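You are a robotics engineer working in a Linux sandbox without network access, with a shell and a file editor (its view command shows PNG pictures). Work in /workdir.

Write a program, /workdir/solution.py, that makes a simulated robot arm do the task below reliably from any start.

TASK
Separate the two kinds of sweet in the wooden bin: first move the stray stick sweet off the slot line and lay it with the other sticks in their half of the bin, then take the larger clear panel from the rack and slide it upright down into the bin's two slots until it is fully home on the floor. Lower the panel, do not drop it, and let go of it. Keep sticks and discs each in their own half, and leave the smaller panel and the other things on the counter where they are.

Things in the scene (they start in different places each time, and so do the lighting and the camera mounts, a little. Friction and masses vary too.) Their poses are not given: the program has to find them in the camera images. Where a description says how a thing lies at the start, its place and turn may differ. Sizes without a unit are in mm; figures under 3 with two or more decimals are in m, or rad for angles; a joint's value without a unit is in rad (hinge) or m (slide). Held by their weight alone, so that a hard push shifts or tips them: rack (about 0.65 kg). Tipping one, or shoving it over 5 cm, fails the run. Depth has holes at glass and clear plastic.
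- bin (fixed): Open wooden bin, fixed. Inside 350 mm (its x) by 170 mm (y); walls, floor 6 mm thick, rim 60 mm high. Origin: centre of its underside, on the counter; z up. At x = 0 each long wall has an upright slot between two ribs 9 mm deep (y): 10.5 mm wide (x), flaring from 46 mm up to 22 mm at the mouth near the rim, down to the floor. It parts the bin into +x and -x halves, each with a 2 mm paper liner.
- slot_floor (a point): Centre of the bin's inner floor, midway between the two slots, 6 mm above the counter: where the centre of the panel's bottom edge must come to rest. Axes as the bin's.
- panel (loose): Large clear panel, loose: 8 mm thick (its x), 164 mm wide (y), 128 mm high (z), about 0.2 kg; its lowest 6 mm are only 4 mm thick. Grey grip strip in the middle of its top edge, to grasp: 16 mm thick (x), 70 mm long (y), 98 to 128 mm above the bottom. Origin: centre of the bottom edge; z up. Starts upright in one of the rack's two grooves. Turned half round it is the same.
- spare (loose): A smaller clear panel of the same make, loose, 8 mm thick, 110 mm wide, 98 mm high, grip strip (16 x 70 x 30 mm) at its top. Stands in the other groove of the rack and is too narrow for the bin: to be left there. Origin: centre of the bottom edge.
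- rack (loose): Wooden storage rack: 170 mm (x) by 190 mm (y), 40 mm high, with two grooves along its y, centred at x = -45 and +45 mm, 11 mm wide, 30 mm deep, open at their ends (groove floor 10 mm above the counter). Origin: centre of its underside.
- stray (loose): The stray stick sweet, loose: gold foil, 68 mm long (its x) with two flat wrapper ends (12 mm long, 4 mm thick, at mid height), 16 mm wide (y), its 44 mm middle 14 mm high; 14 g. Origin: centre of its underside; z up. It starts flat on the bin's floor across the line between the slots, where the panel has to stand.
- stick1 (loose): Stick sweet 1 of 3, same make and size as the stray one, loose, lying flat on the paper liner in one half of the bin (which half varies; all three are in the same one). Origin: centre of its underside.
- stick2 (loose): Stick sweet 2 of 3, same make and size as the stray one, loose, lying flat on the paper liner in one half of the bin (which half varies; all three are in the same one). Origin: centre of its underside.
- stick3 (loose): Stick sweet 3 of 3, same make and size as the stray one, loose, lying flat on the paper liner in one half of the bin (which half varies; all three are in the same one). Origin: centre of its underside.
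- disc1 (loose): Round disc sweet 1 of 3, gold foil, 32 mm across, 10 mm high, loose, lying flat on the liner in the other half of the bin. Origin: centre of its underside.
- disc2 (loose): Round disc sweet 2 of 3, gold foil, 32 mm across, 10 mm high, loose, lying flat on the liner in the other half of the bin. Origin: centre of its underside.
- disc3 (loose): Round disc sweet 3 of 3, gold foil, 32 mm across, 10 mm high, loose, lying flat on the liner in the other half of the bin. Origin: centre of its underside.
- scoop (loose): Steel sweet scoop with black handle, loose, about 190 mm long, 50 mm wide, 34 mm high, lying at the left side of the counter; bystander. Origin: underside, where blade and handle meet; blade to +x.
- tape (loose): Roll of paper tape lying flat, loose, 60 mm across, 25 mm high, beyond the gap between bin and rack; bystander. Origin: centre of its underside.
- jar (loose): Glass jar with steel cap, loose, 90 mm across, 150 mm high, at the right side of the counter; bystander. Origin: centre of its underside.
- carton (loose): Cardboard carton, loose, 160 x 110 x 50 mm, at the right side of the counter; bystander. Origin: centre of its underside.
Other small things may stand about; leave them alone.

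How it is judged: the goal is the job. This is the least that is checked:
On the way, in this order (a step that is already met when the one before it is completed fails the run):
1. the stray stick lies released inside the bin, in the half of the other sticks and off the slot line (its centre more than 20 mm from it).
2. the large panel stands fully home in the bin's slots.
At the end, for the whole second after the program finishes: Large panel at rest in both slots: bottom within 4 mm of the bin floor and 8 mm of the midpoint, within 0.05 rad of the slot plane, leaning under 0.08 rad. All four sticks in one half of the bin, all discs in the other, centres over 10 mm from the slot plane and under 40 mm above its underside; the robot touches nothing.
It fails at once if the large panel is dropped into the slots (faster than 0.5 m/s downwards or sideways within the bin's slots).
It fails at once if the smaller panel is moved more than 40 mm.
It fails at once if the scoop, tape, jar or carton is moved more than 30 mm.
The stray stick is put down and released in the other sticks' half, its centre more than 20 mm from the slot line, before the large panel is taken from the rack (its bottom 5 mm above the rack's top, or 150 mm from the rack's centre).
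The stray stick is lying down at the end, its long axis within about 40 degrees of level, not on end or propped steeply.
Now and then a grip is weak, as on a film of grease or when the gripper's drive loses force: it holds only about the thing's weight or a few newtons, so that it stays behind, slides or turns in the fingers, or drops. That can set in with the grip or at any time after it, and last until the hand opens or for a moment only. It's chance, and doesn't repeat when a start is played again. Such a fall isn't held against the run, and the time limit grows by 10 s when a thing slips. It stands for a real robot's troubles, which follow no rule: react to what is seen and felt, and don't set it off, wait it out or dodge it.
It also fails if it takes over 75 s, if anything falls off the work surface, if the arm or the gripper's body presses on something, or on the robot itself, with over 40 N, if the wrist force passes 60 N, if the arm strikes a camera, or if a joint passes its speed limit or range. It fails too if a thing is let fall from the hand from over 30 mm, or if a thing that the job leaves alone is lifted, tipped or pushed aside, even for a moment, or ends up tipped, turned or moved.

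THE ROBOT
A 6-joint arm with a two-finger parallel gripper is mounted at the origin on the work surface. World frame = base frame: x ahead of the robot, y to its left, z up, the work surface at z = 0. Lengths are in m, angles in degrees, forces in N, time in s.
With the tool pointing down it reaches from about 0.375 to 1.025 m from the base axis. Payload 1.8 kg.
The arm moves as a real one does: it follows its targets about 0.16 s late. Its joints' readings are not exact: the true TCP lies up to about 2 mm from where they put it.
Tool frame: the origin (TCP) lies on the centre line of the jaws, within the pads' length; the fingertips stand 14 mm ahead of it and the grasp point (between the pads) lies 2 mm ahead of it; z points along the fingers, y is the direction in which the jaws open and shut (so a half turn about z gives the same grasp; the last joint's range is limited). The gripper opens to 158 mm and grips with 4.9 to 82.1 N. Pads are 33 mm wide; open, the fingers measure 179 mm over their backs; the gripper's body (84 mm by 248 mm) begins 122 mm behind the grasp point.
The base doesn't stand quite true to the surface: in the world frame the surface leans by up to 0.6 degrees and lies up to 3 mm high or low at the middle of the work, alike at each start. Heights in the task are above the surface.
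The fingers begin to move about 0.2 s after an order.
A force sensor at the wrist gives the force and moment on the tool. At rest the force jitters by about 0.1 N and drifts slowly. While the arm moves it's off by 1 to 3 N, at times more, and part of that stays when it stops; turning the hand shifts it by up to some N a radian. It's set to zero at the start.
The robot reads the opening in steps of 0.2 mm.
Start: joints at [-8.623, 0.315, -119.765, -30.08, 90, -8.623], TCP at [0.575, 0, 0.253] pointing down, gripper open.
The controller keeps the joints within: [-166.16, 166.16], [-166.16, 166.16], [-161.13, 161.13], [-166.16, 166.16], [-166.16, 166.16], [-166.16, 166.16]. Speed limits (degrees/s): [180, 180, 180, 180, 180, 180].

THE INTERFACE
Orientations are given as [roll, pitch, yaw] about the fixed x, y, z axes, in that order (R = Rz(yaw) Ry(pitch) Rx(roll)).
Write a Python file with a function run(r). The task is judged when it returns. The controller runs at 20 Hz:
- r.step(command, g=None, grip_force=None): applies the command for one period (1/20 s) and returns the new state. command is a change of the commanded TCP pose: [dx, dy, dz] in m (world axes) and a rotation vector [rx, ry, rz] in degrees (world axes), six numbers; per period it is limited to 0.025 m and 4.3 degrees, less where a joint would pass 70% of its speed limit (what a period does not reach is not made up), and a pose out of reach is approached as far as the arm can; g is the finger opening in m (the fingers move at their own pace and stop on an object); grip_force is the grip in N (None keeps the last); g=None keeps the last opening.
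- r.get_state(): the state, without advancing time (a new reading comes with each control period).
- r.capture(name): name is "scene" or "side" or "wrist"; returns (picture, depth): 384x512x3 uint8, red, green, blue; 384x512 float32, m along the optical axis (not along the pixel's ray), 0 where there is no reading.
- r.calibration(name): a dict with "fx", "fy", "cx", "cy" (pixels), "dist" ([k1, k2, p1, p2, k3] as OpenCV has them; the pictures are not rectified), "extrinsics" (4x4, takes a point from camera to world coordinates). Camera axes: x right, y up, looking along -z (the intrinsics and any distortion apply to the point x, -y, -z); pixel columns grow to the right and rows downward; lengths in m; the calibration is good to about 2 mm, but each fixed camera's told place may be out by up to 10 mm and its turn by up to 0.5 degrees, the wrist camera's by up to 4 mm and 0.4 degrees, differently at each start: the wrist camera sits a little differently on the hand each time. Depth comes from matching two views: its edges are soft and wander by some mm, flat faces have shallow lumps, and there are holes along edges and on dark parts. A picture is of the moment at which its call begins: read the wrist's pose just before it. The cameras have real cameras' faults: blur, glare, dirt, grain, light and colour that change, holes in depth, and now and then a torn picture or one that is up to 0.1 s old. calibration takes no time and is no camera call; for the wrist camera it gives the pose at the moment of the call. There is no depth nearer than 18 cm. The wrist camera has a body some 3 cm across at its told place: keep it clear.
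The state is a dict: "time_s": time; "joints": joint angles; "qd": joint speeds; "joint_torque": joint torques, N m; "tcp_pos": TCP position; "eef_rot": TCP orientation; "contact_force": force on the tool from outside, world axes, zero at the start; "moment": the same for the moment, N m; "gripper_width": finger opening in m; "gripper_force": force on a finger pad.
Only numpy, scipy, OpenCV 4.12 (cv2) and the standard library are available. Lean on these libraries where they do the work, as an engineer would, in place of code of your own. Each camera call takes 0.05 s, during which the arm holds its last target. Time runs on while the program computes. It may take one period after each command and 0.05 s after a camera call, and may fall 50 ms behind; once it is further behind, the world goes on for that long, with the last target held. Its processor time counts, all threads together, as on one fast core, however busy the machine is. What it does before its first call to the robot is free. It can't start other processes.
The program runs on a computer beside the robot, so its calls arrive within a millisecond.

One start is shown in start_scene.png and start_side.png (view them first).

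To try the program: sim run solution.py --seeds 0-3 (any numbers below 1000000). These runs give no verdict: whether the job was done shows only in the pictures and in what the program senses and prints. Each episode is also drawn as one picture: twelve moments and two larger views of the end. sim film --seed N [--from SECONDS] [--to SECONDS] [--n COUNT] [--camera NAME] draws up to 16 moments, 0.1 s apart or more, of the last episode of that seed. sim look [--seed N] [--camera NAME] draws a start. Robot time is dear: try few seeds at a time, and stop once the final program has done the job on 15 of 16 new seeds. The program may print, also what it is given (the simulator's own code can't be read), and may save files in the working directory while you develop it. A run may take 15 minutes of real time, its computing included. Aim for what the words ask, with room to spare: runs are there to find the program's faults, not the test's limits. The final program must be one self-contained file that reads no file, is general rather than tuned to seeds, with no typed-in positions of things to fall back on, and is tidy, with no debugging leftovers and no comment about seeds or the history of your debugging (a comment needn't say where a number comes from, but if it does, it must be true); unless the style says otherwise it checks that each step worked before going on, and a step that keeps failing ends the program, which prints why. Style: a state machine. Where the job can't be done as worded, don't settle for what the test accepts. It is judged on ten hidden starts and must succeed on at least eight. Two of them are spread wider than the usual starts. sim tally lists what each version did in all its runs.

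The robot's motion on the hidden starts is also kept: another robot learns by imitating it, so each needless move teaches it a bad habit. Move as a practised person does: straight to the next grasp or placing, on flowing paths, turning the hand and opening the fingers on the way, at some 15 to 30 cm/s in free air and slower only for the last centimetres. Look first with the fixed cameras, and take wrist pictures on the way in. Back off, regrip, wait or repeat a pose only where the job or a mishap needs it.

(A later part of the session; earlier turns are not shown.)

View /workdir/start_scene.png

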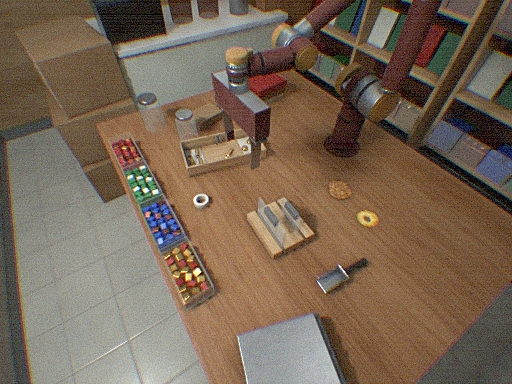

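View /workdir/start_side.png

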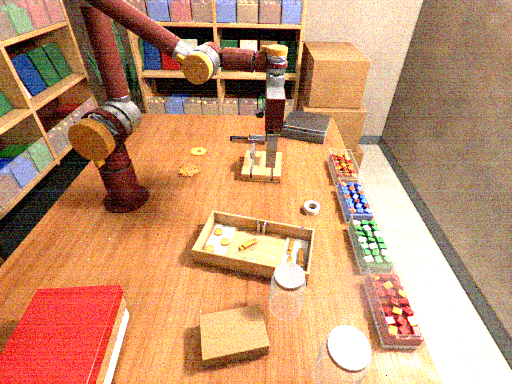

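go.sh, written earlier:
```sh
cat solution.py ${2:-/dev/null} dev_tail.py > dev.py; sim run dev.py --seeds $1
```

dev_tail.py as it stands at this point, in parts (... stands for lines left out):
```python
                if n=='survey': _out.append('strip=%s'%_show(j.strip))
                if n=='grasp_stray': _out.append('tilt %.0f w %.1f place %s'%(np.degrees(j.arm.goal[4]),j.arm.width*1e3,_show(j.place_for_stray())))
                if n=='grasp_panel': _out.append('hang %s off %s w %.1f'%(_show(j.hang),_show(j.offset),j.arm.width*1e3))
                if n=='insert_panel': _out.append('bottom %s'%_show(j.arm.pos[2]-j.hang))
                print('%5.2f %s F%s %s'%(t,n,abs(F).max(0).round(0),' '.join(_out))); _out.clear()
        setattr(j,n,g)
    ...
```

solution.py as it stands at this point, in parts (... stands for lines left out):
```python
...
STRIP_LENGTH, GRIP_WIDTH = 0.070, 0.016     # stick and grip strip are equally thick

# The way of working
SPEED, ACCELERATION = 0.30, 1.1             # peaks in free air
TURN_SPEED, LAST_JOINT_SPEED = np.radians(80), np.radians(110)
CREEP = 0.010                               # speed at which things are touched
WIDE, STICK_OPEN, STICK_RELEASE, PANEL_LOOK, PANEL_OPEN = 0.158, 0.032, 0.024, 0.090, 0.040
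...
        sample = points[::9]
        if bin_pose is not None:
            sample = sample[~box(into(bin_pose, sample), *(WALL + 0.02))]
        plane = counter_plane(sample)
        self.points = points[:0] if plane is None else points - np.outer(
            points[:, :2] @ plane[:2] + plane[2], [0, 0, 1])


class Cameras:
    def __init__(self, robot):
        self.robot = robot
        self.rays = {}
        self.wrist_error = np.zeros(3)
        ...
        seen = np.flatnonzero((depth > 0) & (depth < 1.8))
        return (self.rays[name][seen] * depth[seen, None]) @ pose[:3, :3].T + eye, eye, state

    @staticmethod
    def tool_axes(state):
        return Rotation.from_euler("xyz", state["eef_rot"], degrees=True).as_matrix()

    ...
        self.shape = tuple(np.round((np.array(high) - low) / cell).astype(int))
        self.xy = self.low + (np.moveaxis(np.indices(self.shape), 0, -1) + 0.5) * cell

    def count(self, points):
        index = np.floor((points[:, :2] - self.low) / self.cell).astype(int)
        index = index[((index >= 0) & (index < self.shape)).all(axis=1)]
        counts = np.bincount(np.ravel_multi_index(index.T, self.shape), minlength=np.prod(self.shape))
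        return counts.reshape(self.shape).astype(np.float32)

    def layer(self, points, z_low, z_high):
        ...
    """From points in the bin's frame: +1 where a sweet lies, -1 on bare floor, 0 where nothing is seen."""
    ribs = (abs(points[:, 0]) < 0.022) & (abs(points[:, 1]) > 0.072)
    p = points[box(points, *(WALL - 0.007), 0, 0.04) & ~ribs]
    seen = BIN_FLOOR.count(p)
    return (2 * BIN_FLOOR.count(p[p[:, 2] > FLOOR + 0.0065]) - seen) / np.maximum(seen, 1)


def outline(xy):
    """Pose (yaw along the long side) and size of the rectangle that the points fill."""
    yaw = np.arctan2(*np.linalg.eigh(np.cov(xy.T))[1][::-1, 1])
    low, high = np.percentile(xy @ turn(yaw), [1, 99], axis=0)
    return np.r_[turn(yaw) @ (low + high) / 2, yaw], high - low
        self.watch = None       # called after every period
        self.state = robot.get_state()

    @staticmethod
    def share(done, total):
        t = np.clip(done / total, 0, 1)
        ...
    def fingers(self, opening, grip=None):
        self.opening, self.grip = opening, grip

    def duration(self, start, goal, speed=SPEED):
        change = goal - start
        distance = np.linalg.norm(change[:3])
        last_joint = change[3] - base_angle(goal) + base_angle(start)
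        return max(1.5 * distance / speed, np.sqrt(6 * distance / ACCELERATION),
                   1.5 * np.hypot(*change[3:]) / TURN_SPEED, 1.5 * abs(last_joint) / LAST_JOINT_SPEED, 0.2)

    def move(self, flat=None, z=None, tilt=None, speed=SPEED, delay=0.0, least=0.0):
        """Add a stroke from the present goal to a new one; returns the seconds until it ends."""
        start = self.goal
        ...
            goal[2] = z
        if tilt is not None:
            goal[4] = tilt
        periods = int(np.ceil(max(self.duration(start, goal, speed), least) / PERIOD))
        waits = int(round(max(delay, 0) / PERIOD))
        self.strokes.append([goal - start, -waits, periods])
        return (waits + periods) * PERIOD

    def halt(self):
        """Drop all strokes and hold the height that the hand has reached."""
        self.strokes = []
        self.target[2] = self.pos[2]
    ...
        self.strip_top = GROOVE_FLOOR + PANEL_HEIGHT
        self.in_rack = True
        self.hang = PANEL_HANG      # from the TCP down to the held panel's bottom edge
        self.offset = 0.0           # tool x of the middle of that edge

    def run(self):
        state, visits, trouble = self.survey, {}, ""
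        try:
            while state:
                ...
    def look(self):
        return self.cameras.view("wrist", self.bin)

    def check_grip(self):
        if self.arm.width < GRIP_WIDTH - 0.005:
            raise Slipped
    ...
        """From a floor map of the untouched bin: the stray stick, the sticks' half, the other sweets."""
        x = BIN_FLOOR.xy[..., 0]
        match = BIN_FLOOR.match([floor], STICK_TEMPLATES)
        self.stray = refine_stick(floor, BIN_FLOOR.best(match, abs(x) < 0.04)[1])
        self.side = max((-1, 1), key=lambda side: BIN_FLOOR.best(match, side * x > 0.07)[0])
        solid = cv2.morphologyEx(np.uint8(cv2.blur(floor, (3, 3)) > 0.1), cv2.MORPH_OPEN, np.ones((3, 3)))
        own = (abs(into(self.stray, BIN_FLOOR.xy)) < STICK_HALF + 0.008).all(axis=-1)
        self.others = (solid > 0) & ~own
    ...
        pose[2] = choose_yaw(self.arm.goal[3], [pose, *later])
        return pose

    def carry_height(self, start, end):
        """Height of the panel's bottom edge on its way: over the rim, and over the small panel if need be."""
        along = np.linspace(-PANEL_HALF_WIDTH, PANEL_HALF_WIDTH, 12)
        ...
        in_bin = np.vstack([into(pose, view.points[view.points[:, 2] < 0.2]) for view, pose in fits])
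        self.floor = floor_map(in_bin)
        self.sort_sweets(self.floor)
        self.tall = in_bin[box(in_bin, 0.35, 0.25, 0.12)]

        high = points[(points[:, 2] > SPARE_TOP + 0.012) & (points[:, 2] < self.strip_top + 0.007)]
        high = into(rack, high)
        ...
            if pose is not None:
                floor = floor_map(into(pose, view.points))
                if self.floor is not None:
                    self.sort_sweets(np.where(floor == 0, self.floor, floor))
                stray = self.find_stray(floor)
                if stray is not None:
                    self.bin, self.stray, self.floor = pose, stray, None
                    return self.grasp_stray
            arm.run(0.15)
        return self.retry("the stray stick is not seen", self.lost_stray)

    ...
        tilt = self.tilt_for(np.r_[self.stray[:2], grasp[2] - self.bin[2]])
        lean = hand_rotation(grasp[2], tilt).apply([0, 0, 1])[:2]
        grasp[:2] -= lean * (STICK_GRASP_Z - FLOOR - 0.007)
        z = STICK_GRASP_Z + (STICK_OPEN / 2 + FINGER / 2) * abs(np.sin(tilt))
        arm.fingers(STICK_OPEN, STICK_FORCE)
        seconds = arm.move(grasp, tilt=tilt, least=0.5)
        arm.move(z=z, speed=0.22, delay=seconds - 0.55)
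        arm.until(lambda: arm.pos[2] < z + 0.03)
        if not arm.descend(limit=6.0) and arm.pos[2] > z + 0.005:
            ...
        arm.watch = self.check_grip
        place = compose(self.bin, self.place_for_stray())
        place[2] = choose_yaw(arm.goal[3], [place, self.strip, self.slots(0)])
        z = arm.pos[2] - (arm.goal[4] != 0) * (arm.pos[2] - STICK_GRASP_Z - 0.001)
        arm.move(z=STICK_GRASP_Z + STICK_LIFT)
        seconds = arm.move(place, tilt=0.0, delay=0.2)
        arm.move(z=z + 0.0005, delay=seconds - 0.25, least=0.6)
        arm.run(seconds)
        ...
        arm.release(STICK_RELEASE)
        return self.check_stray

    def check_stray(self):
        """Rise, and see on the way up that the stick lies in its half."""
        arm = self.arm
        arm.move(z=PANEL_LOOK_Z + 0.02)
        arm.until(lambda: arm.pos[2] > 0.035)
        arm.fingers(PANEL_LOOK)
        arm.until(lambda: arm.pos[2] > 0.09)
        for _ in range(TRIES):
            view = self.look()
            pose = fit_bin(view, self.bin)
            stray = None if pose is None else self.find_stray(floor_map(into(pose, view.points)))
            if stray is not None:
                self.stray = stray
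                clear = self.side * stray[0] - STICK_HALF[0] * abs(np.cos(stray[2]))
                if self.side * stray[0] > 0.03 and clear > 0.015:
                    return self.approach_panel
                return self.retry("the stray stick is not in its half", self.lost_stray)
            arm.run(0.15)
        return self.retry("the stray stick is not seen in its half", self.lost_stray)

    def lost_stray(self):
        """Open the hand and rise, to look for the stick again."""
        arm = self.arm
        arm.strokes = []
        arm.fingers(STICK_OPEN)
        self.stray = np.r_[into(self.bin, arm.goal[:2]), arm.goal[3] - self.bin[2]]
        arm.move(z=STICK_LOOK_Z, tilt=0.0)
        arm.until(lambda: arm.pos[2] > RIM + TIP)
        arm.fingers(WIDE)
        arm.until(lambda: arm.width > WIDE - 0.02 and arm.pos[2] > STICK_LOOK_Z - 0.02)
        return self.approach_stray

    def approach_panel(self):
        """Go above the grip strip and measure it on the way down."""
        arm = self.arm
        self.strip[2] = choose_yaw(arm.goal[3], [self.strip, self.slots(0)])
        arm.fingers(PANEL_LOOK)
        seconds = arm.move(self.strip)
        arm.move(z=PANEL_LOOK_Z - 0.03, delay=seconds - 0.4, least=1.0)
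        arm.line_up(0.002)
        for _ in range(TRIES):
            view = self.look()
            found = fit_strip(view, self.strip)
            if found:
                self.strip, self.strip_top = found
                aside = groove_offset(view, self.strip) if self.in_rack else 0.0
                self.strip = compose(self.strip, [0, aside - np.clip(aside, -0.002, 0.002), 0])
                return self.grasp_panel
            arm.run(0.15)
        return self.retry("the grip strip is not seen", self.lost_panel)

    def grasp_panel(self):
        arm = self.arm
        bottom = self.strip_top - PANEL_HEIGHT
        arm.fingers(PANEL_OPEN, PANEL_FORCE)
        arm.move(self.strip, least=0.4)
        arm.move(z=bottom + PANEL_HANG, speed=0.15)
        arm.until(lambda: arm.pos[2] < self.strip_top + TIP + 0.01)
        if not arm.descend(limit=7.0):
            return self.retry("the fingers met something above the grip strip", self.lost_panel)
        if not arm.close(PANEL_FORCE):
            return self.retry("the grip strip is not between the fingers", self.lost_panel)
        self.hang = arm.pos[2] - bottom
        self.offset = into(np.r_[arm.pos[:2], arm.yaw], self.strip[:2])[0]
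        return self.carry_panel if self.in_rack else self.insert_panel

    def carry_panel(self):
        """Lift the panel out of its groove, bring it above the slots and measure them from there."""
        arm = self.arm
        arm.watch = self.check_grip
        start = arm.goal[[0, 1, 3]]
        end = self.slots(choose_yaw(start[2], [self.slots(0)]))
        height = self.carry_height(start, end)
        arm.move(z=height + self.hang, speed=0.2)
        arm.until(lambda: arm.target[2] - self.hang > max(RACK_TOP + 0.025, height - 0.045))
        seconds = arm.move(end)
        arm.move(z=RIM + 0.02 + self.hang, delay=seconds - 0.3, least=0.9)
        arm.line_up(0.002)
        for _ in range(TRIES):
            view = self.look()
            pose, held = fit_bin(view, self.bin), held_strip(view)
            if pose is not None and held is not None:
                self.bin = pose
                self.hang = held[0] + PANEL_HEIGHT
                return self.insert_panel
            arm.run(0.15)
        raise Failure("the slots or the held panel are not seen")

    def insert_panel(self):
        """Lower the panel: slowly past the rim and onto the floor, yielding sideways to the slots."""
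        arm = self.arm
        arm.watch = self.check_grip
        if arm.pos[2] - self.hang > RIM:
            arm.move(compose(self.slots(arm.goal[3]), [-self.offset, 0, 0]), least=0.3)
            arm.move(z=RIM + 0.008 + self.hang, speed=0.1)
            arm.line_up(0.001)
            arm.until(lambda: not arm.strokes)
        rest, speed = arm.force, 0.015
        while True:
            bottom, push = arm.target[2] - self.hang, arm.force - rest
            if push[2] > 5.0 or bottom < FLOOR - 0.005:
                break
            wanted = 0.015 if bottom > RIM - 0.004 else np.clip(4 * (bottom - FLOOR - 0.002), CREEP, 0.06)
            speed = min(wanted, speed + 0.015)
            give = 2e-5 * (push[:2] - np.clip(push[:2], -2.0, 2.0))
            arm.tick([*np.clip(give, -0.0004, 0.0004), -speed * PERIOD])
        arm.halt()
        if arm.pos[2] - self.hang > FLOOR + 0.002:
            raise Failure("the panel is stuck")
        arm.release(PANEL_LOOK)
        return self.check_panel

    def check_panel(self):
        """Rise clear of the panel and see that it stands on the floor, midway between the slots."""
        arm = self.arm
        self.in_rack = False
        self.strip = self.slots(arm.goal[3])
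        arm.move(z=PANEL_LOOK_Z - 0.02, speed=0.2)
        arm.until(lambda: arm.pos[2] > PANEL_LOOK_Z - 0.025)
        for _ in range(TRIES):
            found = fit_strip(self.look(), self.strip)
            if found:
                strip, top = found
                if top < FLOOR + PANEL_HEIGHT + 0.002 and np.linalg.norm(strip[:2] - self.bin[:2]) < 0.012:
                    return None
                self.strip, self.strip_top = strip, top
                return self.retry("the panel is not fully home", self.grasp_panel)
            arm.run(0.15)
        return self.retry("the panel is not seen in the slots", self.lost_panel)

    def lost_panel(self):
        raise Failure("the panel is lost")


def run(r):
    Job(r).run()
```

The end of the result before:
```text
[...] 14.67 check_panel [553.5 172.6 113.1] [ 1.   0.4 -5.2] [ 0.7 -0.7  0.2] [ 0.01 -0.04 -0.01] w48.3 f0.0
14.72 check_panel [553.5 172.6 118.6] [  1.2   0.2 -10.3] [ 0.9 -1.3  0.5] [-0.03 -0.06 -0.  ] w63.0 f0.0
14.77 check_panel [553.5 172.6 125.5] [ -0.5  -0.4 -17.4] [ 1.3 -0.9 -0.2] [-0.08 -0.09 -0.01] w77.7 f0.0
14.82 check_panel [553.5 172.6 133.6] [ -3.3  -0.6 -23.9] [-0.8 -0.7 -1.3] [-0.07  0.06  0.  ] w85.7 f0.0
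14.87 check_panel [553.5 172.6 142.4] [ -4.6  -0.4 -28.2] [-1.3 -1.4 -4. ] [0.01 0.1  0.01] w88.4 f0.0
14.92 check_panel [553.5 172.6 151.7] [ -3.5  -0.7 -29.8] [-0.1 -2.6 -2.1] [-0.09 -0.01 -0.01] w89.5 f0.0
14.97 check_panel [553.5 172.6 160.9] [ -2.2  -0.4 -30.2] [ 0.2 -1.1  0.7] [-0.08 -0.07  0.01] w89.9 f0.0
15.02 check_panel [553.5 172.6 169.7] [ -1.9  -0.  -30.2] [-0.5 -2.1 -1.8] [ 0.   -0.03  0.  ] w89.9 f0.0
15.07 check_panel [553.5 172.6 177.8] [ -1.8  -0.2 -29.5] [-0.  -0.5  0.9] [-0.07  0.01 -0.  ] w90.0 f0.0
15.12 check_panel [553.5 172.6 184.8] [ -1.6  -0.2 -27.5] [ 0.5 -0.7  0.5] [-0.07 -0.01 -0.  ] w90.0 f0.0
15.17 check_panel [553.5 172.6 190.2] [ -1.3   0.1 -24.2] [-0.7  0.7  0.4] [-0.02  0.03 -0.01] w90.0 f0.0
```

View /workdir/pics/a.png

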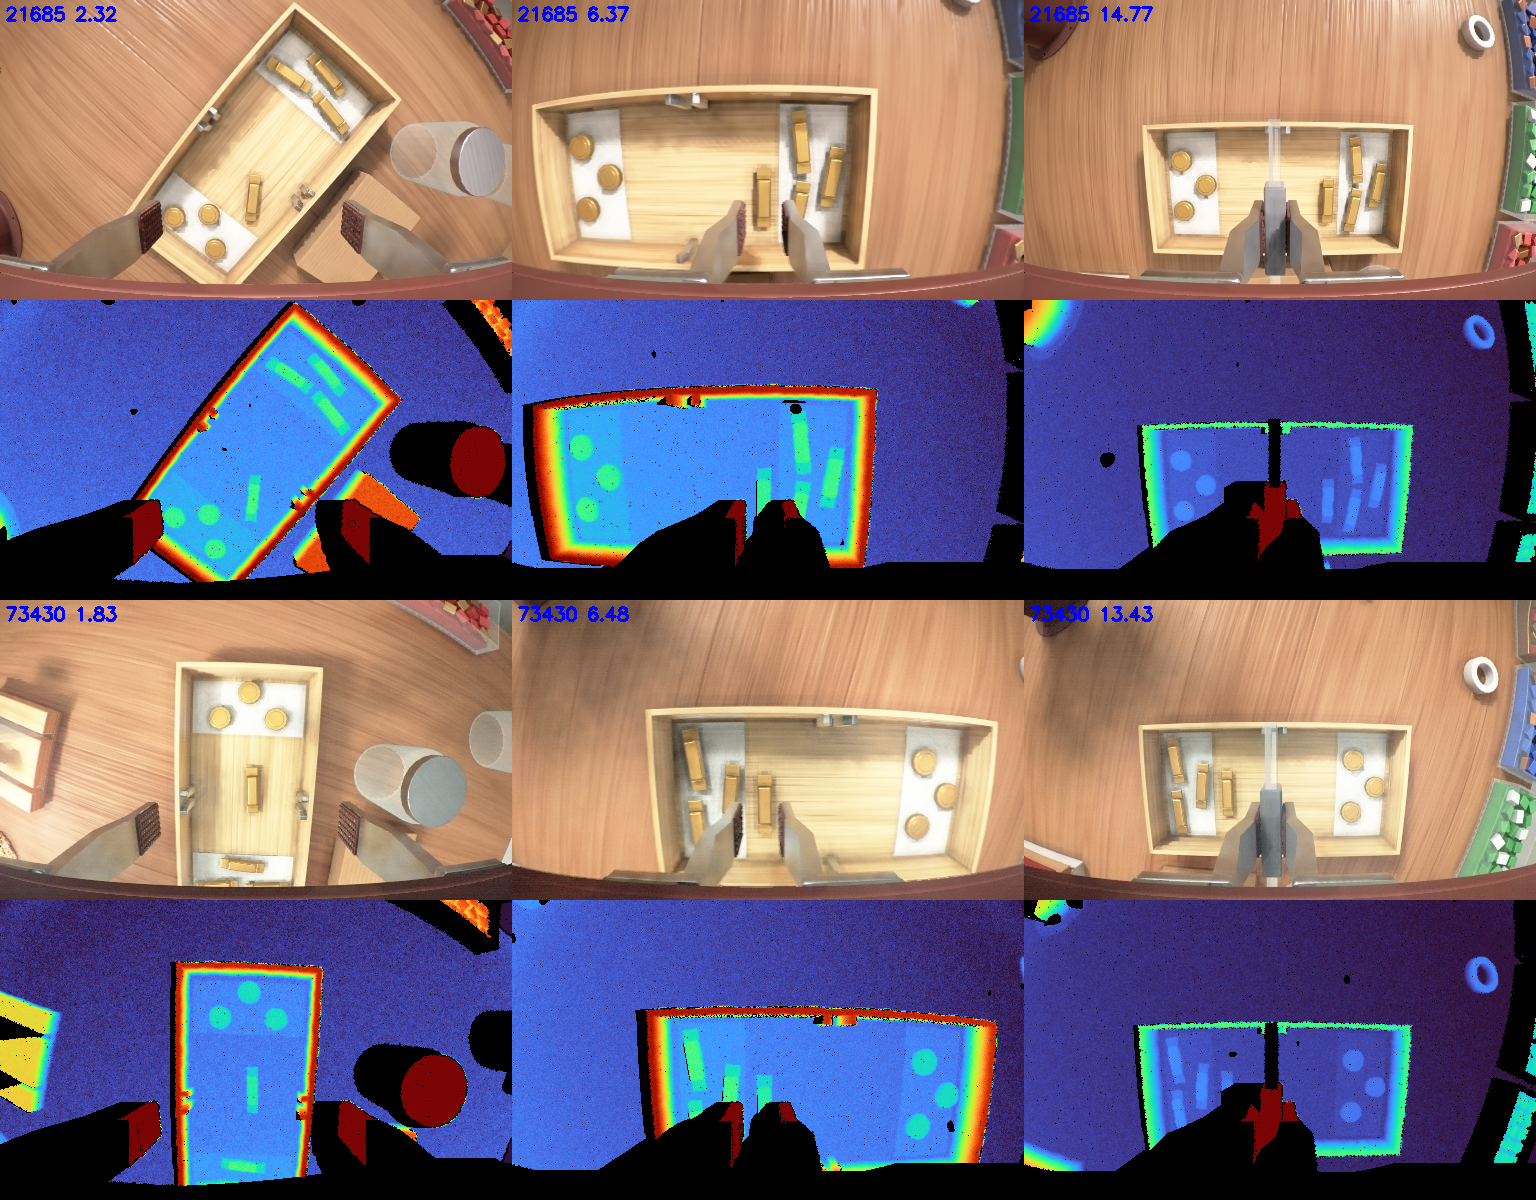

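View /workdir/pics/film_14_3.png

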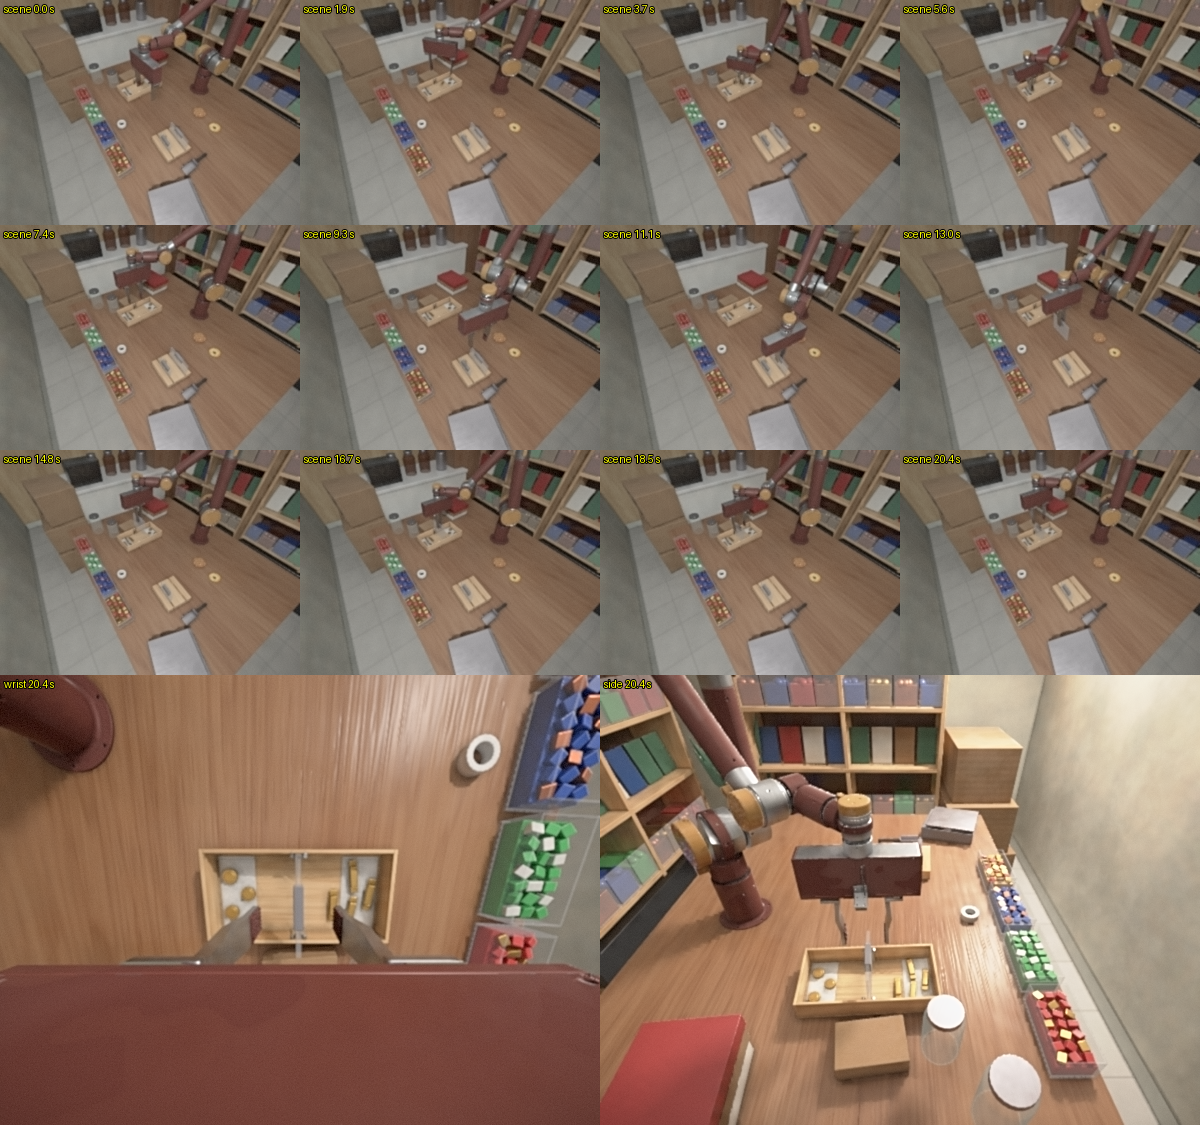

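```bash
cd /workdir; cat > ed1.py <<'E'
s=open('solution.py').read()
def rep(a,b):
    global s
    assert s.count(a)==1,(s.count(a),a); s=s.replace(a,b)
def between(a,b,new):
    global s
    i=s.index(a); j=s.index(b,i); s=s[:i]+new+s[j:]
rep("""SPEED, ACCELERATION = 0.30, 1.1             # peaks in free air
""","""SPEED, ACCELERATION = 0.30, 0.9             # peaks in free air
GENTLE = 0.33                               # acceleration in tight places: a harder one makes the hand sway
""")
between("        plane = counter_plane(sample)\n","\n\nclass Cameras","""        self.plane = counter_plane(sample)
        if self.plane is None:
            self.points = points[:0]
        else:
            self.points = points
            self.points[:, 2] -= self.ground(points)

    def ground(self, xy):
        \"\"\"The z at which this picture shows the counter.\"\"\"
        return xy[..., :2] @ self.plane[:2] + self.plane[2]
""")
between("    seen = BIN_FLOOR.count(p)\n","\n\ndef outline","""    seen, raised = BIN_FLOOR.count(p), BIN_FLOOR.count(p[p[:, 2] > FLOOR + 0.0065])
    seen, raised = (cv2.GaussianBlur(counts, (5, 5), 0.8) for counts in (seen, raised))
    return (2 * raised - seen) / np.maximum(seen, 0.1)


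def tall_things(points):
    \"\"\"The points of solid things that reach up to where the gripper's body will be.\"\"\"
    p = points[(points[:, 2] > 0.12) & (points[:, 2] < 0.18)]
    solid = cv2.morphologyEx(np.uint8(COUNTER.count(p) > 1), cv2.MORPH_OPEN, np.ones((3, 3)))
    index, inside = COUNTER.index(p)
    return p[inside][solid[tuple(index[inside].T)] > 0]
""")
between("    def count(self, points):","        return counts.reshape","""    def index(self, points):
        \"\"\"Each point's cell, and whether that is on the map.\"\"\"
        index = np.floor((points[:, :2] - self.low) / self.cell).astype(int)
        return index, ((index >= 0) & (index < self.shape)).all(axis=1)

    def count(self, points):
        index, inside = self.index(points)
        counts = np.bincount(np.ravel_multi_index(index[inside].T, self.shape), minlength=np.prod(self.shape))
""")
rep("""    def duration(self, start, goal, speed=SPEED):""","""    @staticmethod
    def duration(start, goal, speed, acceleration):""")
rep("np.sqrt(6 * distance / ACCELERATION)","np.sqrt(6 * distance / acceleration)")
rep("speed=SPEED, delay=0.0, least=0.0):","speed=SPEED, acceleration=ACCELERATION, delay=0.0, least=0.0):")
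rep("self.duration(start, goal, speed), least","self.duration(start, goal, speed, acceleration), least")
rep('''    def halt(self):
''','''    def rise(self, z):
        """Up to height z, the first centimetres gently."""
        self.move(z=self.goal[2] + 0.02, acceleration=GENTLE)
        return self.move(z=z, delay=0.3)

    def sink(self, z, delay=0.0):
        """Down to height z, the last centimetres gently."""
        seconds = self.move(z=min(z + 0.015, self.goal[2]), delay=delay)
        return self.move(z=z, acceleration=GENTLE, delay=seconds - 0.3)

    def brake(self):
        """Replace all strokes by a short run-out."""
        before = self.target.copy()
        self.tick()
        self.strokes = [[3 * (self.target - before), 4, 10]]

    def halt(self):
''')
rep("""        self.offset = 0.0           # tool x of the middle of that edge
""","""        self.offset = 0.0           # tool x of the middle of that edge
        self.ground = 0.0           # z of the counter where the hand is working
        self.trouble = ""           # the last thing that went wrong
""")
rep('state, visits, trouble = self.survey, {}, ""','state, visits = self.survey, {}')
rep("""    def check_grip(self):""","""    def note_ground(self, view, xy):
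        \"\"\"Take the counter's height here from a picture, unless that was old and taken from elsewhere.\"\"\"
        ground = view.ground(xy)
        self.ground = ground if abs(ground) < 0.004 else 0.0

    def check_grip(self):""")
rep("abs(x) < 0.04)[1]","abs(x) < 0.075)[1]")
rep("side * x > 0.07)[0]","side * x > 0.09)[0]")
rep("np.uint8(cv2.blur(floor, (3, 3)) > 0.1)","np.uint8(floor > 0)")
rep("        self.tall = in_bin[box(in_bin, 0.35, 0.25, 0.12)]\n","        self.tall = np.vstack([into(pose, tall_things(view.points)) for view, pose in fits])\n")
rep("self.sort_sweets(np.where(floor == 0, self.floor, floor))","self.sort_sweets(floor + (1 - abs(floor)) ** 2 * self.floor)")
rep("""                    self.bin, self.stray, self.floor = pose, stray, None
""","""                    self.bin, self.stray, self.floor = pose, stray, None
                    self.note_ground(view, pose)
""")
rep("z = STICK_GRASP_Z + (STICK_OPEN","z = self.ground + STICK_GRASP_Z + (STICK_OPEN")
rep("arm.move(z=z, speed=0.22, delay=seconds - 0.55)","arm.sink(z, delay=seconds - 0.55)")
rep("""        z = arm.pos[2] - (arm.goal[4] != 0) * (arm.pos[2] - STICK_GRASP_Z - 0.001)
        arm.move(z=STICK_GRASP_Z + STICK_LIFT)
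""","""        z = arm.pos[2] - STICK_HALF[1] * abs(np.sin(arm.goal[4]))
        arm.move(z=z + STICK_LIFT, least=0.5)
""")
between("    def check_stray(self):","\n\ndef run(r)",'''    def check_stray(self):
        """Set off for the rack, and see on the way up that the stick lies in its half."""
        arm = self.arm
        arm.rise(PANEL_LOOK_Z + 0.02)
        arm.until(lambda: arm.pos[2] > STICK_GRASP_Z + 0.008)
        arm.fingers(PANEL_LOOK)
        arm.until(lambda: arm.pos[2] > RIM + TIP)
        self.head_for_strip()
        arm.until(lambda: arm.pos[2] > 0.12)
        for _ in range(TRIES):
            view = self.look()
            pose = fit_bin(view, self.bin)
            stray = None if pose is None else self.find_stray(floor_map(into(pose, view.points)))
            if stray is not None:
                self.stray = stray
                if self.stray_is_placed():
                    return self.approach_panel
                return self.retry("the stray stick is not in its half", self.lost_stray)
            arm.run(0.1)
        return self.retry("the stray stick is not seen in its half", self.lost_stray)

    def lost_stray(self):
        """Open the hand and rise, to look for the stick again."""
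        arm = self.arm
        arm.brake()
        arm.fingers(STICK_RELEASE if arm.pos[2] < RIM else WIDE)
        arm.rise(STICK_LOOK_Z)
        arm.until(lambda: arm.pos[2] > RIM + TIP)
        arm.fingers(WIDE)
        arm.move(tilt=0.0)
        arm.until(lambda: arm.width > WIDE - 0.04)
        return self.approach_stray

    def approach_panel(self):
        """Arrive above the grip strip and measure it on the way down."""
        arm = self.arm
        arm.line_up(0.002)
        for _ in range(TRIES):
            view = self.look()
            found = fit_strip(view, self.strip)
            if found:
                strip, self.strip_top = found
                self.note_ground(view, strip)
                if self.in_rack:
                    aside = groove_offset(view, strip)
                else:
                    aside = into(strip, self.bin[:2])[1]
                    if self.panel_is_home(strip):
                        return None
                # A leaning panel is gripped above its foot, so that the closing fingers stand it up.
                self.strip = compose(strip, [0, aside - np.clip(aside, -0.002, 0.002), 0])
                return self.grasp_panel
            arm.run(0.15)
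        raise Failure("the large panel stands neither in its groove nor in the slots")

    def grasp_panel(self):
        arm = self.arm
        bottom = self.ground + self.strip_top - PANEL_HEIGHT
        arm.fingers(PANEL_OPEN, PANEL_FORCE)
        arm.move(self.strip, least=0.4)
        arm.sink(bottom + PANEL_HANG)
        arm.until(lambda: arm.pos[2] < self.strip_top + TIP + 0.01)
        if not arm.descend(limit=7.0):
            return self.retry("the fingers met something above the grip strip", self.lost_panel)
        if not arm.close(PANEL_FORCE):
            return self.retry("the grip strip is not between the fingers", self.lost_panel)
        self.hang = arm.pos[2] - bottom
        self.offset = into(np.r_[arm.pos[:2], arm.yaw], self.strip[:2])[0]
        return self.lift_panel if self.in_rack else self.lower_panel

    def lift_panel(self):
        """Draw the panel straight out of its groove, and see before leaving that it is held firmly."""
        arm = self.arm
        arm.watch = self.check_grip
        arm.move(z=self.carry_height() + self.hang, acceleration=GENTLE)
        arm.until(lambda: arm.pos[2] - self.hang > RACK_TOP - 0.012)
        if self.measure_hang(self.look()) > 0.003 or arm.state["gripper_force"] < PANEL_FORCE / 2:
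            arm.brake()
            arm.until(lambda: not arm.strokes)
            return self.retry("the panel is not held firmly", self.lower_panel)
        return self.carry_panel

    def carry_panel(self):
        """Bring the panel above the slots."""
        arm = self.arm
        clear = max(RACK_TOP + 0.025, arm.goal[2] - self.hang - 0.045)
        arm.until(lambda: arm.target[2] - self.hang > clear)
        self.in_rack = False
        seconds = arm.move(self.slots(choose_yaw(arm.goal[3], [self.slots(0)])))
        arm.move(z=RIM + 0.025 + self.hang, delay=seconds - 0.3, least=0.9)
        return self.aim_panel

    def aim_panel(self):
        """Measure the slots and the held panel in one picture, and bring the panel to the slots' mouth."""
        arm = self.arm
        arm.line_up(0.002)
        for _ in range(TRIES):
            view = self.look()
            pose = fit_bin(view, self.bin)
            if pose is not None:
                self.bin = pose
                self.note_ground(view, pose)
                self.measure_hang(view)
                arm.move(compose(self.slots(arm.goal[3]), [-self.offset, 0, 0]), least=0.3)
                arm.move(z=self.ground + RIM + 0.006 + self.hang, acceleration=GENTLE)
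                arm.until(lambda: all(n - done < 3 for _, done, n in arm.strokes))
                return self.lower_panel
            arm.run(0.15)
        raise Failure("the slots are not seen")

    def lower_panel(self):
        """Lower the panel until it rests, in the slots or back in its groove, yielding to their sides."""
        arm = self.arm
        arm.watch = self.check_grip
        mouth, seat = (RACK_TOP, GROOVE_FLOOR) if self.in_rack else (RIM, FLOOR)
        forces, speed = [arm.force], 0.0
        while True:
            bottom = arm.target[2] - self.hang - self.ground
            push = arm.force - np.median(forces[-40:], axis=0)
            if push[2] > (3.0 if bottom < seat + 0.004 else 5.0) or bottom < seat - 0.006:
                break
            forces.append(arm.force)
            wanted = 0.018 if bottom > mouth - 0.004 else np.clip(5 * (bottom - seat - 0.001), CREEP, 0.07)
            speed = min(wanted, speed + 0.015)
            give = 2e-5 * (push[:2] - np.clip(push[:2], -2.0, 2.0))
            arm.tick([*np.clip(give, -0.0004, 0.0004), -speed * PERIOD])
        arm.halt()
        arm.tick([0, 0, 0.0005])
        if arm.pos[2] - self.hang - self.ground > seat + 0.004:
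            self.measure_hang(self.look())
            if arm.pos[2] - self.hang - self.ground > seat + 0.004:
                return self.retry("the panel is caught on its way down", self.free_panel)
        return self.release_panel

    def free_panel(self):
        """Lift the caught panel clear and shift it away from the corner that was caught."""
        arm = self.arm
        raise Failure("caught")

    def release_panel(self):
        """Let go and rise, to see where the panel stands."""
        arm = self.arm
        arm.release(PANEL_LOOK)
        if not self.in_rack:
            self.strip = self.slots(arm.goal[3])
        arm.rise(PANEL_LOOK_Z - 0.02)
        arm.until(lambda: arm.pos[2] > PANEL_LOOK_Z - 0.03)
        return self.approach_panel

    def lost_panel(self):
        """Open the hand and rise, then go to where the panel must be standing."""
        arm = self.arm
        arm.brake()
        arm.release(PANEL_LOOK)
        if not self.in_rack:
            self.strip = self.slots(arm.goal[3])
        arm.rise(PANEL_LOOK_Z + 0.02)
        arm.until(lambda: arm.pos[2] > PANEL_LOOK_Z - 0.03)
        self.head_for_strip()
        return self.approach_panel
''')
between("    def carry_height(self, start, end):","        along =",'''    def stray_is_placed(self):
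        x = self.side * self.stray[0]
        return x > 0.035 and x - STICK_HALF[0] * abs(np.cos(self.stray[2])) > 0.015

    def head_for_strip(self):
        self.strip[2] = choose_yaw(self.arm.goal[3], [self.strip, self.slots(0)])
        seconds = self.arm.move(self.strip)
        self.arm.move(z=PANEL_LOOK_Z - 0.03, delay=seconds - 0.4, least=1.0)

    def measure_hang(self, view):
        """See how the panel hangs in the hand; returns how far it has slid down."""
        held = held_strip(view)
        if held is None:
            return 0.0
        slid = held[0] + PANEL_HEIGHT - self.hang
        self.hang += slid
        return slid

    def panel_is_home(self, strip):
        return (self.strip_top < FLOOR + PANEL_HEIGHT + 0.002
                and np.linalg.norm(strip[:2] - self.bin[:2]) < 0.012)

    def carry_height(self):
        """Height of the panel's bottom edge on its way: over the rim, and over the small panel if need be."""
        start = self.arm.goal[[0, 1, 3]]
        end = self.slots(choose_yaw(start[2], [self.slots(0)]))
''')
open('solution.py','w').write(s)
s=open('dev_tail.py').read()
rep("if n=='insert_panel': _out.append('bottom %s'%_show(j.arm.pos[2]-j.hang))","if n=='lower_panel': _out.append('bottom %s'%_show(j.arm.pos[2]-j.hang-j.ground))\n                if n in('approach_stray','approach_panel','aim_panel'): _out.append('gnd %s'%_show(j.ground))")
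open('dev_tail.py','w').write(s)
E
python3 ed1.py && sh go.sh 0-5
```

```text
seed 0: ran (17.31 s, 0.21 s of it while the program computed)
  peaks (forces smoothed over 0.04 s; joint_speed as a share of its limit): {'wrist_N': 8.92, 'joint_speed': 0.54}
  printed:
     0.00 survey F[0. 0. 0.] wrist_camera_error=[-1.16  0.9  -2.2 ] fit_bin=(542.3 174.6 -16.9d) fit_bin=(547.1 170.8 -16.5d) fit_bin=(552.2 174.2 -16.5d) stray=(-1.8 12.8 119.9d) side 1 strip=(643.9 -162.5 105.0d)
     0.36 approach_stray F[2. 3. 2.] fit_bin=(553.3 174.2 -16.5d) stray=(-0.9 12.4 119.9d) side 1 gnd -1.4
     2.06 grasp_stray F[2. 2. 2.] tilt 0 w 15.9 place (76.5 12.4 90.0d)
     3.71 lay_stray F[2. 3. 2.] 
     5.31 check_stray F[2. 2. 1.] fit_bin=(553.2 173.4 -16.5d) stray=(77.3 14.3 90.9d) side 1
     6.36 approach_panel F[3. 2. 3.] fit_strip=(652.3 -163.7 -78.7d) 138.0 groove_offset=0.8 gnd 0.4
     7.96 grasp_panel F[2. 3. 2.] hang 103.9 off -1.2 w 15.9
     9.36 lift_panel F[2. 2. 4.] held_strip=-24.1 33.2 40.4
    10.01 carry_panel F[2. 2. 3.] 
    10.16 aim_panel F[3. 4. 5.] fit_bin=(553.8 173.5 -16.4d) held_strip=-24.1 33.3 48.4 gnd -1.4
    12.71 lower_panel F[5. 2. 6.] bottom 6.0
    14.66 release_panel F[5. 3. 7.] 
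    15.91 approach_panel F[1. 1. 0.] fit_strip=(547.8 175.2 -106.5d) 133.9 gnd -1.4
    Done: the sweets are separated and the panel is home.
    log 57431
seed 1: ran (19.57 s, 0.22 s of it while the program computed)
  peaks (forces smoothed over 0.04 s; joint_speed as a share of its limit): {'wrist_N': 5.05, 'joint_speed': 0.47}
  printed:
     0.00 survey F[0. 0. 0.] wrist_camera_error=[-1.09 -2.83 -2.8 ] fit_bin=(494.5 -246.5 15.5d) fit_bin=(493.4 -249.4 15.4d) fit_bin=(494.8 -246.4 15.4d) stray=(13.1 -11.4 -177.7d) side -1 strip=(503.0 178.7 90.0d)
     0.37 approach_stray F[2. 3. 2.] fit_bin=(493.4 -247.8 15.6d) stray=(12.1 -10.4 -177.6d) side -1 gnd -0.2
     1.87 grasp_stray F[2. 1. 2.] tilt 0 w 15.9 place (-68.5 -10.4 90.0d)
     3.52 lay_stray F[2. 2. 3.] 
     6.07 check_stray F[2. 2. 3.] fit_bin=(492.7 -247.6 15.4d) stray=(-68.0 -12.0 90.3d) side -1
     7.12 approach_panel F[2. 3. 4.] fit_strip=(497.9 182.3 86.7d) 137.8 groove_offset=-0.6 gnd -0.3
     9.67 grasp_panel F[2. 1. 2.] hang 103.9 off -0.1 w 15.9
    11.07 lift_panel F[3. 2. 4.] held_strip=-23.9 34.0 27.2
    11.72 carry_panel F[1. 2. 2.] 
    11.92 aim_panel F[3. 3. 3.] fit_bin=(493.0 -247.6 15.6d) held_strip=-23.9 33.9 34.6 gnd -0.1
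    14.87 lower_panel F[1. 2. 5.] bottom 5.7
    16.92 release_panel F[2. 2. 5.] 
    18.17 approach_panel F[1. 1. 1.] fit_strip=(494.4 -248.6 105.3d) 134.0 gnd -0.2
    Done: the sweets are separated and the panel is home.
    log 73430
seed 2: ran (18.99 s, 0.19 s of it while the program computed)
  peaks (forces smoothed over 0.04 s; joint_speed as a share of its limit): {'wrist_N': 6.8, 'joint_speed': 0.45}
  printed:
     0.00 survey F[0. 0. 0.] wrist_camera_error=[-2.16  0.7  -1.  ] fit_bin=(541.4 187.9 -13.9d) fit_bin=(550.5 183.6 -14.2d) fit_bin=(547.3 177.5 -14.2d) stray=(27.2 -13.6 173.9d) side -1 strip=(396.3 -243.5 55.0d)
     0.34 approach_stray F[2. 2. 2.] fit_bin=(546.9 178.1 -14.2d) stray=(26.3 -14.0 174.1d) side -1 gnd -0.5
     1.59 grasp_stray F[2. 1. 2.] tilt 0 w 15.9 place (-66.5 -14.0 90.0d)
     3.24 lay_stray F[3. 2. 2.] 
     5.74 check_stray F[2. 3. 3.] fit_bin=(546.1 178.1 -14.2d) stray=(-65.1 -13.8 89.7d) side -1
     6.79 approach_panel F[3. 3. 3.] fit_strip=(387.8 -247.6 -124.9d) 137.9 groove_offset=-0.3 gnd 1.0
     9.09 grasp_panel F[1. 2. 2.] hang 103.9 off -0.1 w 15.9
    10.49 lift_panel F[1. 2. 4.] held_strip=-24.2 33.7 45.5
    11.09 carry_panel F[1. 1. 3.] 
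    11.29 aim_panel F[1. 3. 4.] fit_bin=(546.0 178.1 -14.2d) held_strip=-24.2 33.9 66.5 gnd -0.1
    14.29 lower_panel F[3. 1. 7.] bottom 6.0
    16.34 release_panel F[3. 2. 6.] 
    17.59 approach_panel F[1. 1. 1.] fit_strip=(547.0 178.8 -104.7d) 133.9 gnd -0.2
    Done: the sweets are separated and the panel is home.
    log 45400
seed 3: ran (20.76 s, 0.21 s of it while the program computed)
  peaks (forces smoothed over 0.04 s; joint_speed as a share of its limit): {'wrist_N': 4.59, 'joint_speed': 0.37}
  printed:
     0.00 survey F[0. 0. 0.] wrist_camera_error=[ 1.07 -0.09 -3.6 ] fit_bin=(449.0 -302.6 3.8d) fit_bin=(450.4 -300.6 2.5d) fit_bin=(448.0 -301.6 2.8d) stray=(-49.0 -31.0 40.0d) side 1 strip=(533.4 306.0 85.0d)
     0.36 approach_stray F[3. 3. 3.] fit_bin=(446.6 -303.7 2.9d) stray=(-48.9 -33.8 -146.6d) side 1 gnd -0.5
     2.41 grasp_stray F[3. 2. 2.] tilt 0 w 15.9 place (76.5 -25.0 90.0d)
     4.06 lay_stray F[2. 2. 2.] 
     6.01 check_stray F[2. 2. 2.] fit_bin=(447.3 -303.9 2.9d) stray=(75.1 -24.0 90.3d) side 1
     7.01 approach_panel F[3. 4. 3.] fit_strip=(534.3 310.4 86.2d) 137.7 groove_offset=0.3 gnd 0.5
    10.16 grasp_panel F[2. 2. 2.] hang 104.0 off -0.2 w 15.9
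    11.56 lift_panel F[2. 1. 5.] held_strip=-23.9 34.2 29.1
    12.21 carry_panel F[1. 1. 3.] 
    12.36 aim_panel F[4. 3. 5.] fit_bin=(446.7 -304.2 3.0d) held_strip=-19.6 34.7 45.6 gnd -0.4
    16.11 lower_panel F[1. 1. 5.] bottom 5.7
    18.16 release_panel F[1. 1. 4.] 
    19.36 approach_panel F[0. 1. 1.] fit_strip=(447.4 -304.7 92.6d) 133.8 gnd -0.5
    Done: the sweets are separated and the panel is home.
    log 21685
seed 4: ran (19.17 s, 0.17 s of it while the program computed)
  peaks (forces smoothed over 0.04 s; joint_speed as a share of its limit): {'wrist_N': 9.11, 'joint_speed': 0.56}
  printed:
     0.00 survey F[0. 0. 0.] wrist_camera_error=[ 1.57 -0.07  1.6 ] fit_bin=(532.9 271.6 -14.3d) fit_bin=(529.7 270.8 -14.4d) fit_bin=(538.2 270.2 -14.2d) stray=(4.6 3.3 105.4d) side -1 strip=(485.5 -187.8 85.0d)
     0.33 approach_stray F[3. 2. 4.] fit_bin=(539.2 270.6 -14.2d) stray=(4.8 3.9 105.6d) side -1 gnd -0.7
     2.23 grasp_stray F[1. 3. 2.] tilt 0 w 15.9 place (-70.5 3.9 90.0d)
     3.88 lay_stray F[2. 2. 2.] 
     5.53 check_stray F[2. 2. 3.] fit_bin=(539.2 271.0 -14.1d) stray=(-69.2 4.0 89.6d) side -1
     6.58 approach_panel F[3. 3. 4.] fit_strip=(490.9 -189.2 -98.3d) 138.0 groove_offset=-0.5 gnd -0.2
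     9.12 grasp_panel F[1. 1. 2.] hang 103.9 off -0.8 w 15.9
    10.53 lift_panel F[2. 2. 4.] held_strip=-24.2 33.5 22.7
    11.12 carry_panel F[1. 1. 4.] 
    11.32 aim_panel F[2. 2. 4.] fit_bin=(539.3 270.6 -14.2d) held_strip=-24.1 33.5 35.5 gnd -0.7
    14.47 lower_panel F[4. 1. 8.] bottom 6.0
    16.52 release_panel F[4. 2. 8.] 
    17.77 approach_panel F[0. 1. 1.] fit_strip=(539.2 271.7 -103.6d) 134.1 gnd -0.7
    Done: the sweets are separated and the panel is home.
    log 62088
seed 5: ran (21.77 s, 0.17 s of it while the program computed)
  peaks (forces smoothed over 0.04 s; joint_speed as a share of its limit): {'wrist_N': 3.92, 'joint_speed': 0.41}
  printed:
     0.00 survey F[0. 0. 0.] wrist_camera_error=[ 3.84  1.07 -0.2 ] fit_bin=(465.0 -342.6 -7.2d) fit_bin=(458.7 -340.0 -7.2d) fit_bin=(461.6 -339.1 -7.3d) stray=(3.2 1.9 176.8d) side 1 strip=(569.0 323.5 70.0d)
     0.32 approach_stray F[3. 3. 2.] fit_bin=(462.1 -340.3 -7.5d) stray=(4.4 1.6 -178.6d) side 1 gnd -0.4
     2.27 grasp_stray F[2. 1. 2.] tilt 0 w 15.9 place (76.5 1.6 90.0d)
     3.92 lay_stray F[2. 2. 2.] 
     6.47 check_stray F[2. 2. 2.] fit_bin=(462.1 -339.7 -7.5d) stray=(76.0 0.0 90.3d) side 1
     7.47 approach_panel F[3. 3. 2.] fit_strip=(564.5 331.1 71.5d) 138.0 groove_offset=-0.5 gnd -0.1
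    10.82 grasp_panel F[2. 2. 3.] hang 104.0 off -0.3 w 15.9
    12.22 lift_panel F[2. 3. 4.] held_strip=-24.1 33.8 39.9
    12.87 carry_panel F[1. 1. 2.] 
    13.02 aim_panel F[3. 3. 5.] fit_bin=(461.9 -340.1 -7.5d) held_strip=-24.1 33.8 18.7 gnd -0.2
    17.07 lower_panel F[1. 2. 3.] bottom 5.7
    19.12 release_panel F[1. 2. 3.] 
    20.37 approach_panel F[0. 1. 0.] fit_strip=(462.2 -340.6 82.1d) 134.0 gnd -0.3
    Done: the sweets are separated and the panel is home.
    log 82944
seed 0 drawn, picture: /workdir/pics/film_20_0.png
seed 1 drawn, picture: /workdir/pics/film_20_1.png
seed 2 drawn, picture: /workdir/pics/film_20_2.png
seed 3 drawn, picture: /workdir/pics/film_20_3.png
seed 4 drawn, picture: /workdir/pics/film_20_4.png
seed 5 drawn, picture: /workdir/pics/film_20_5.png
6 run
```

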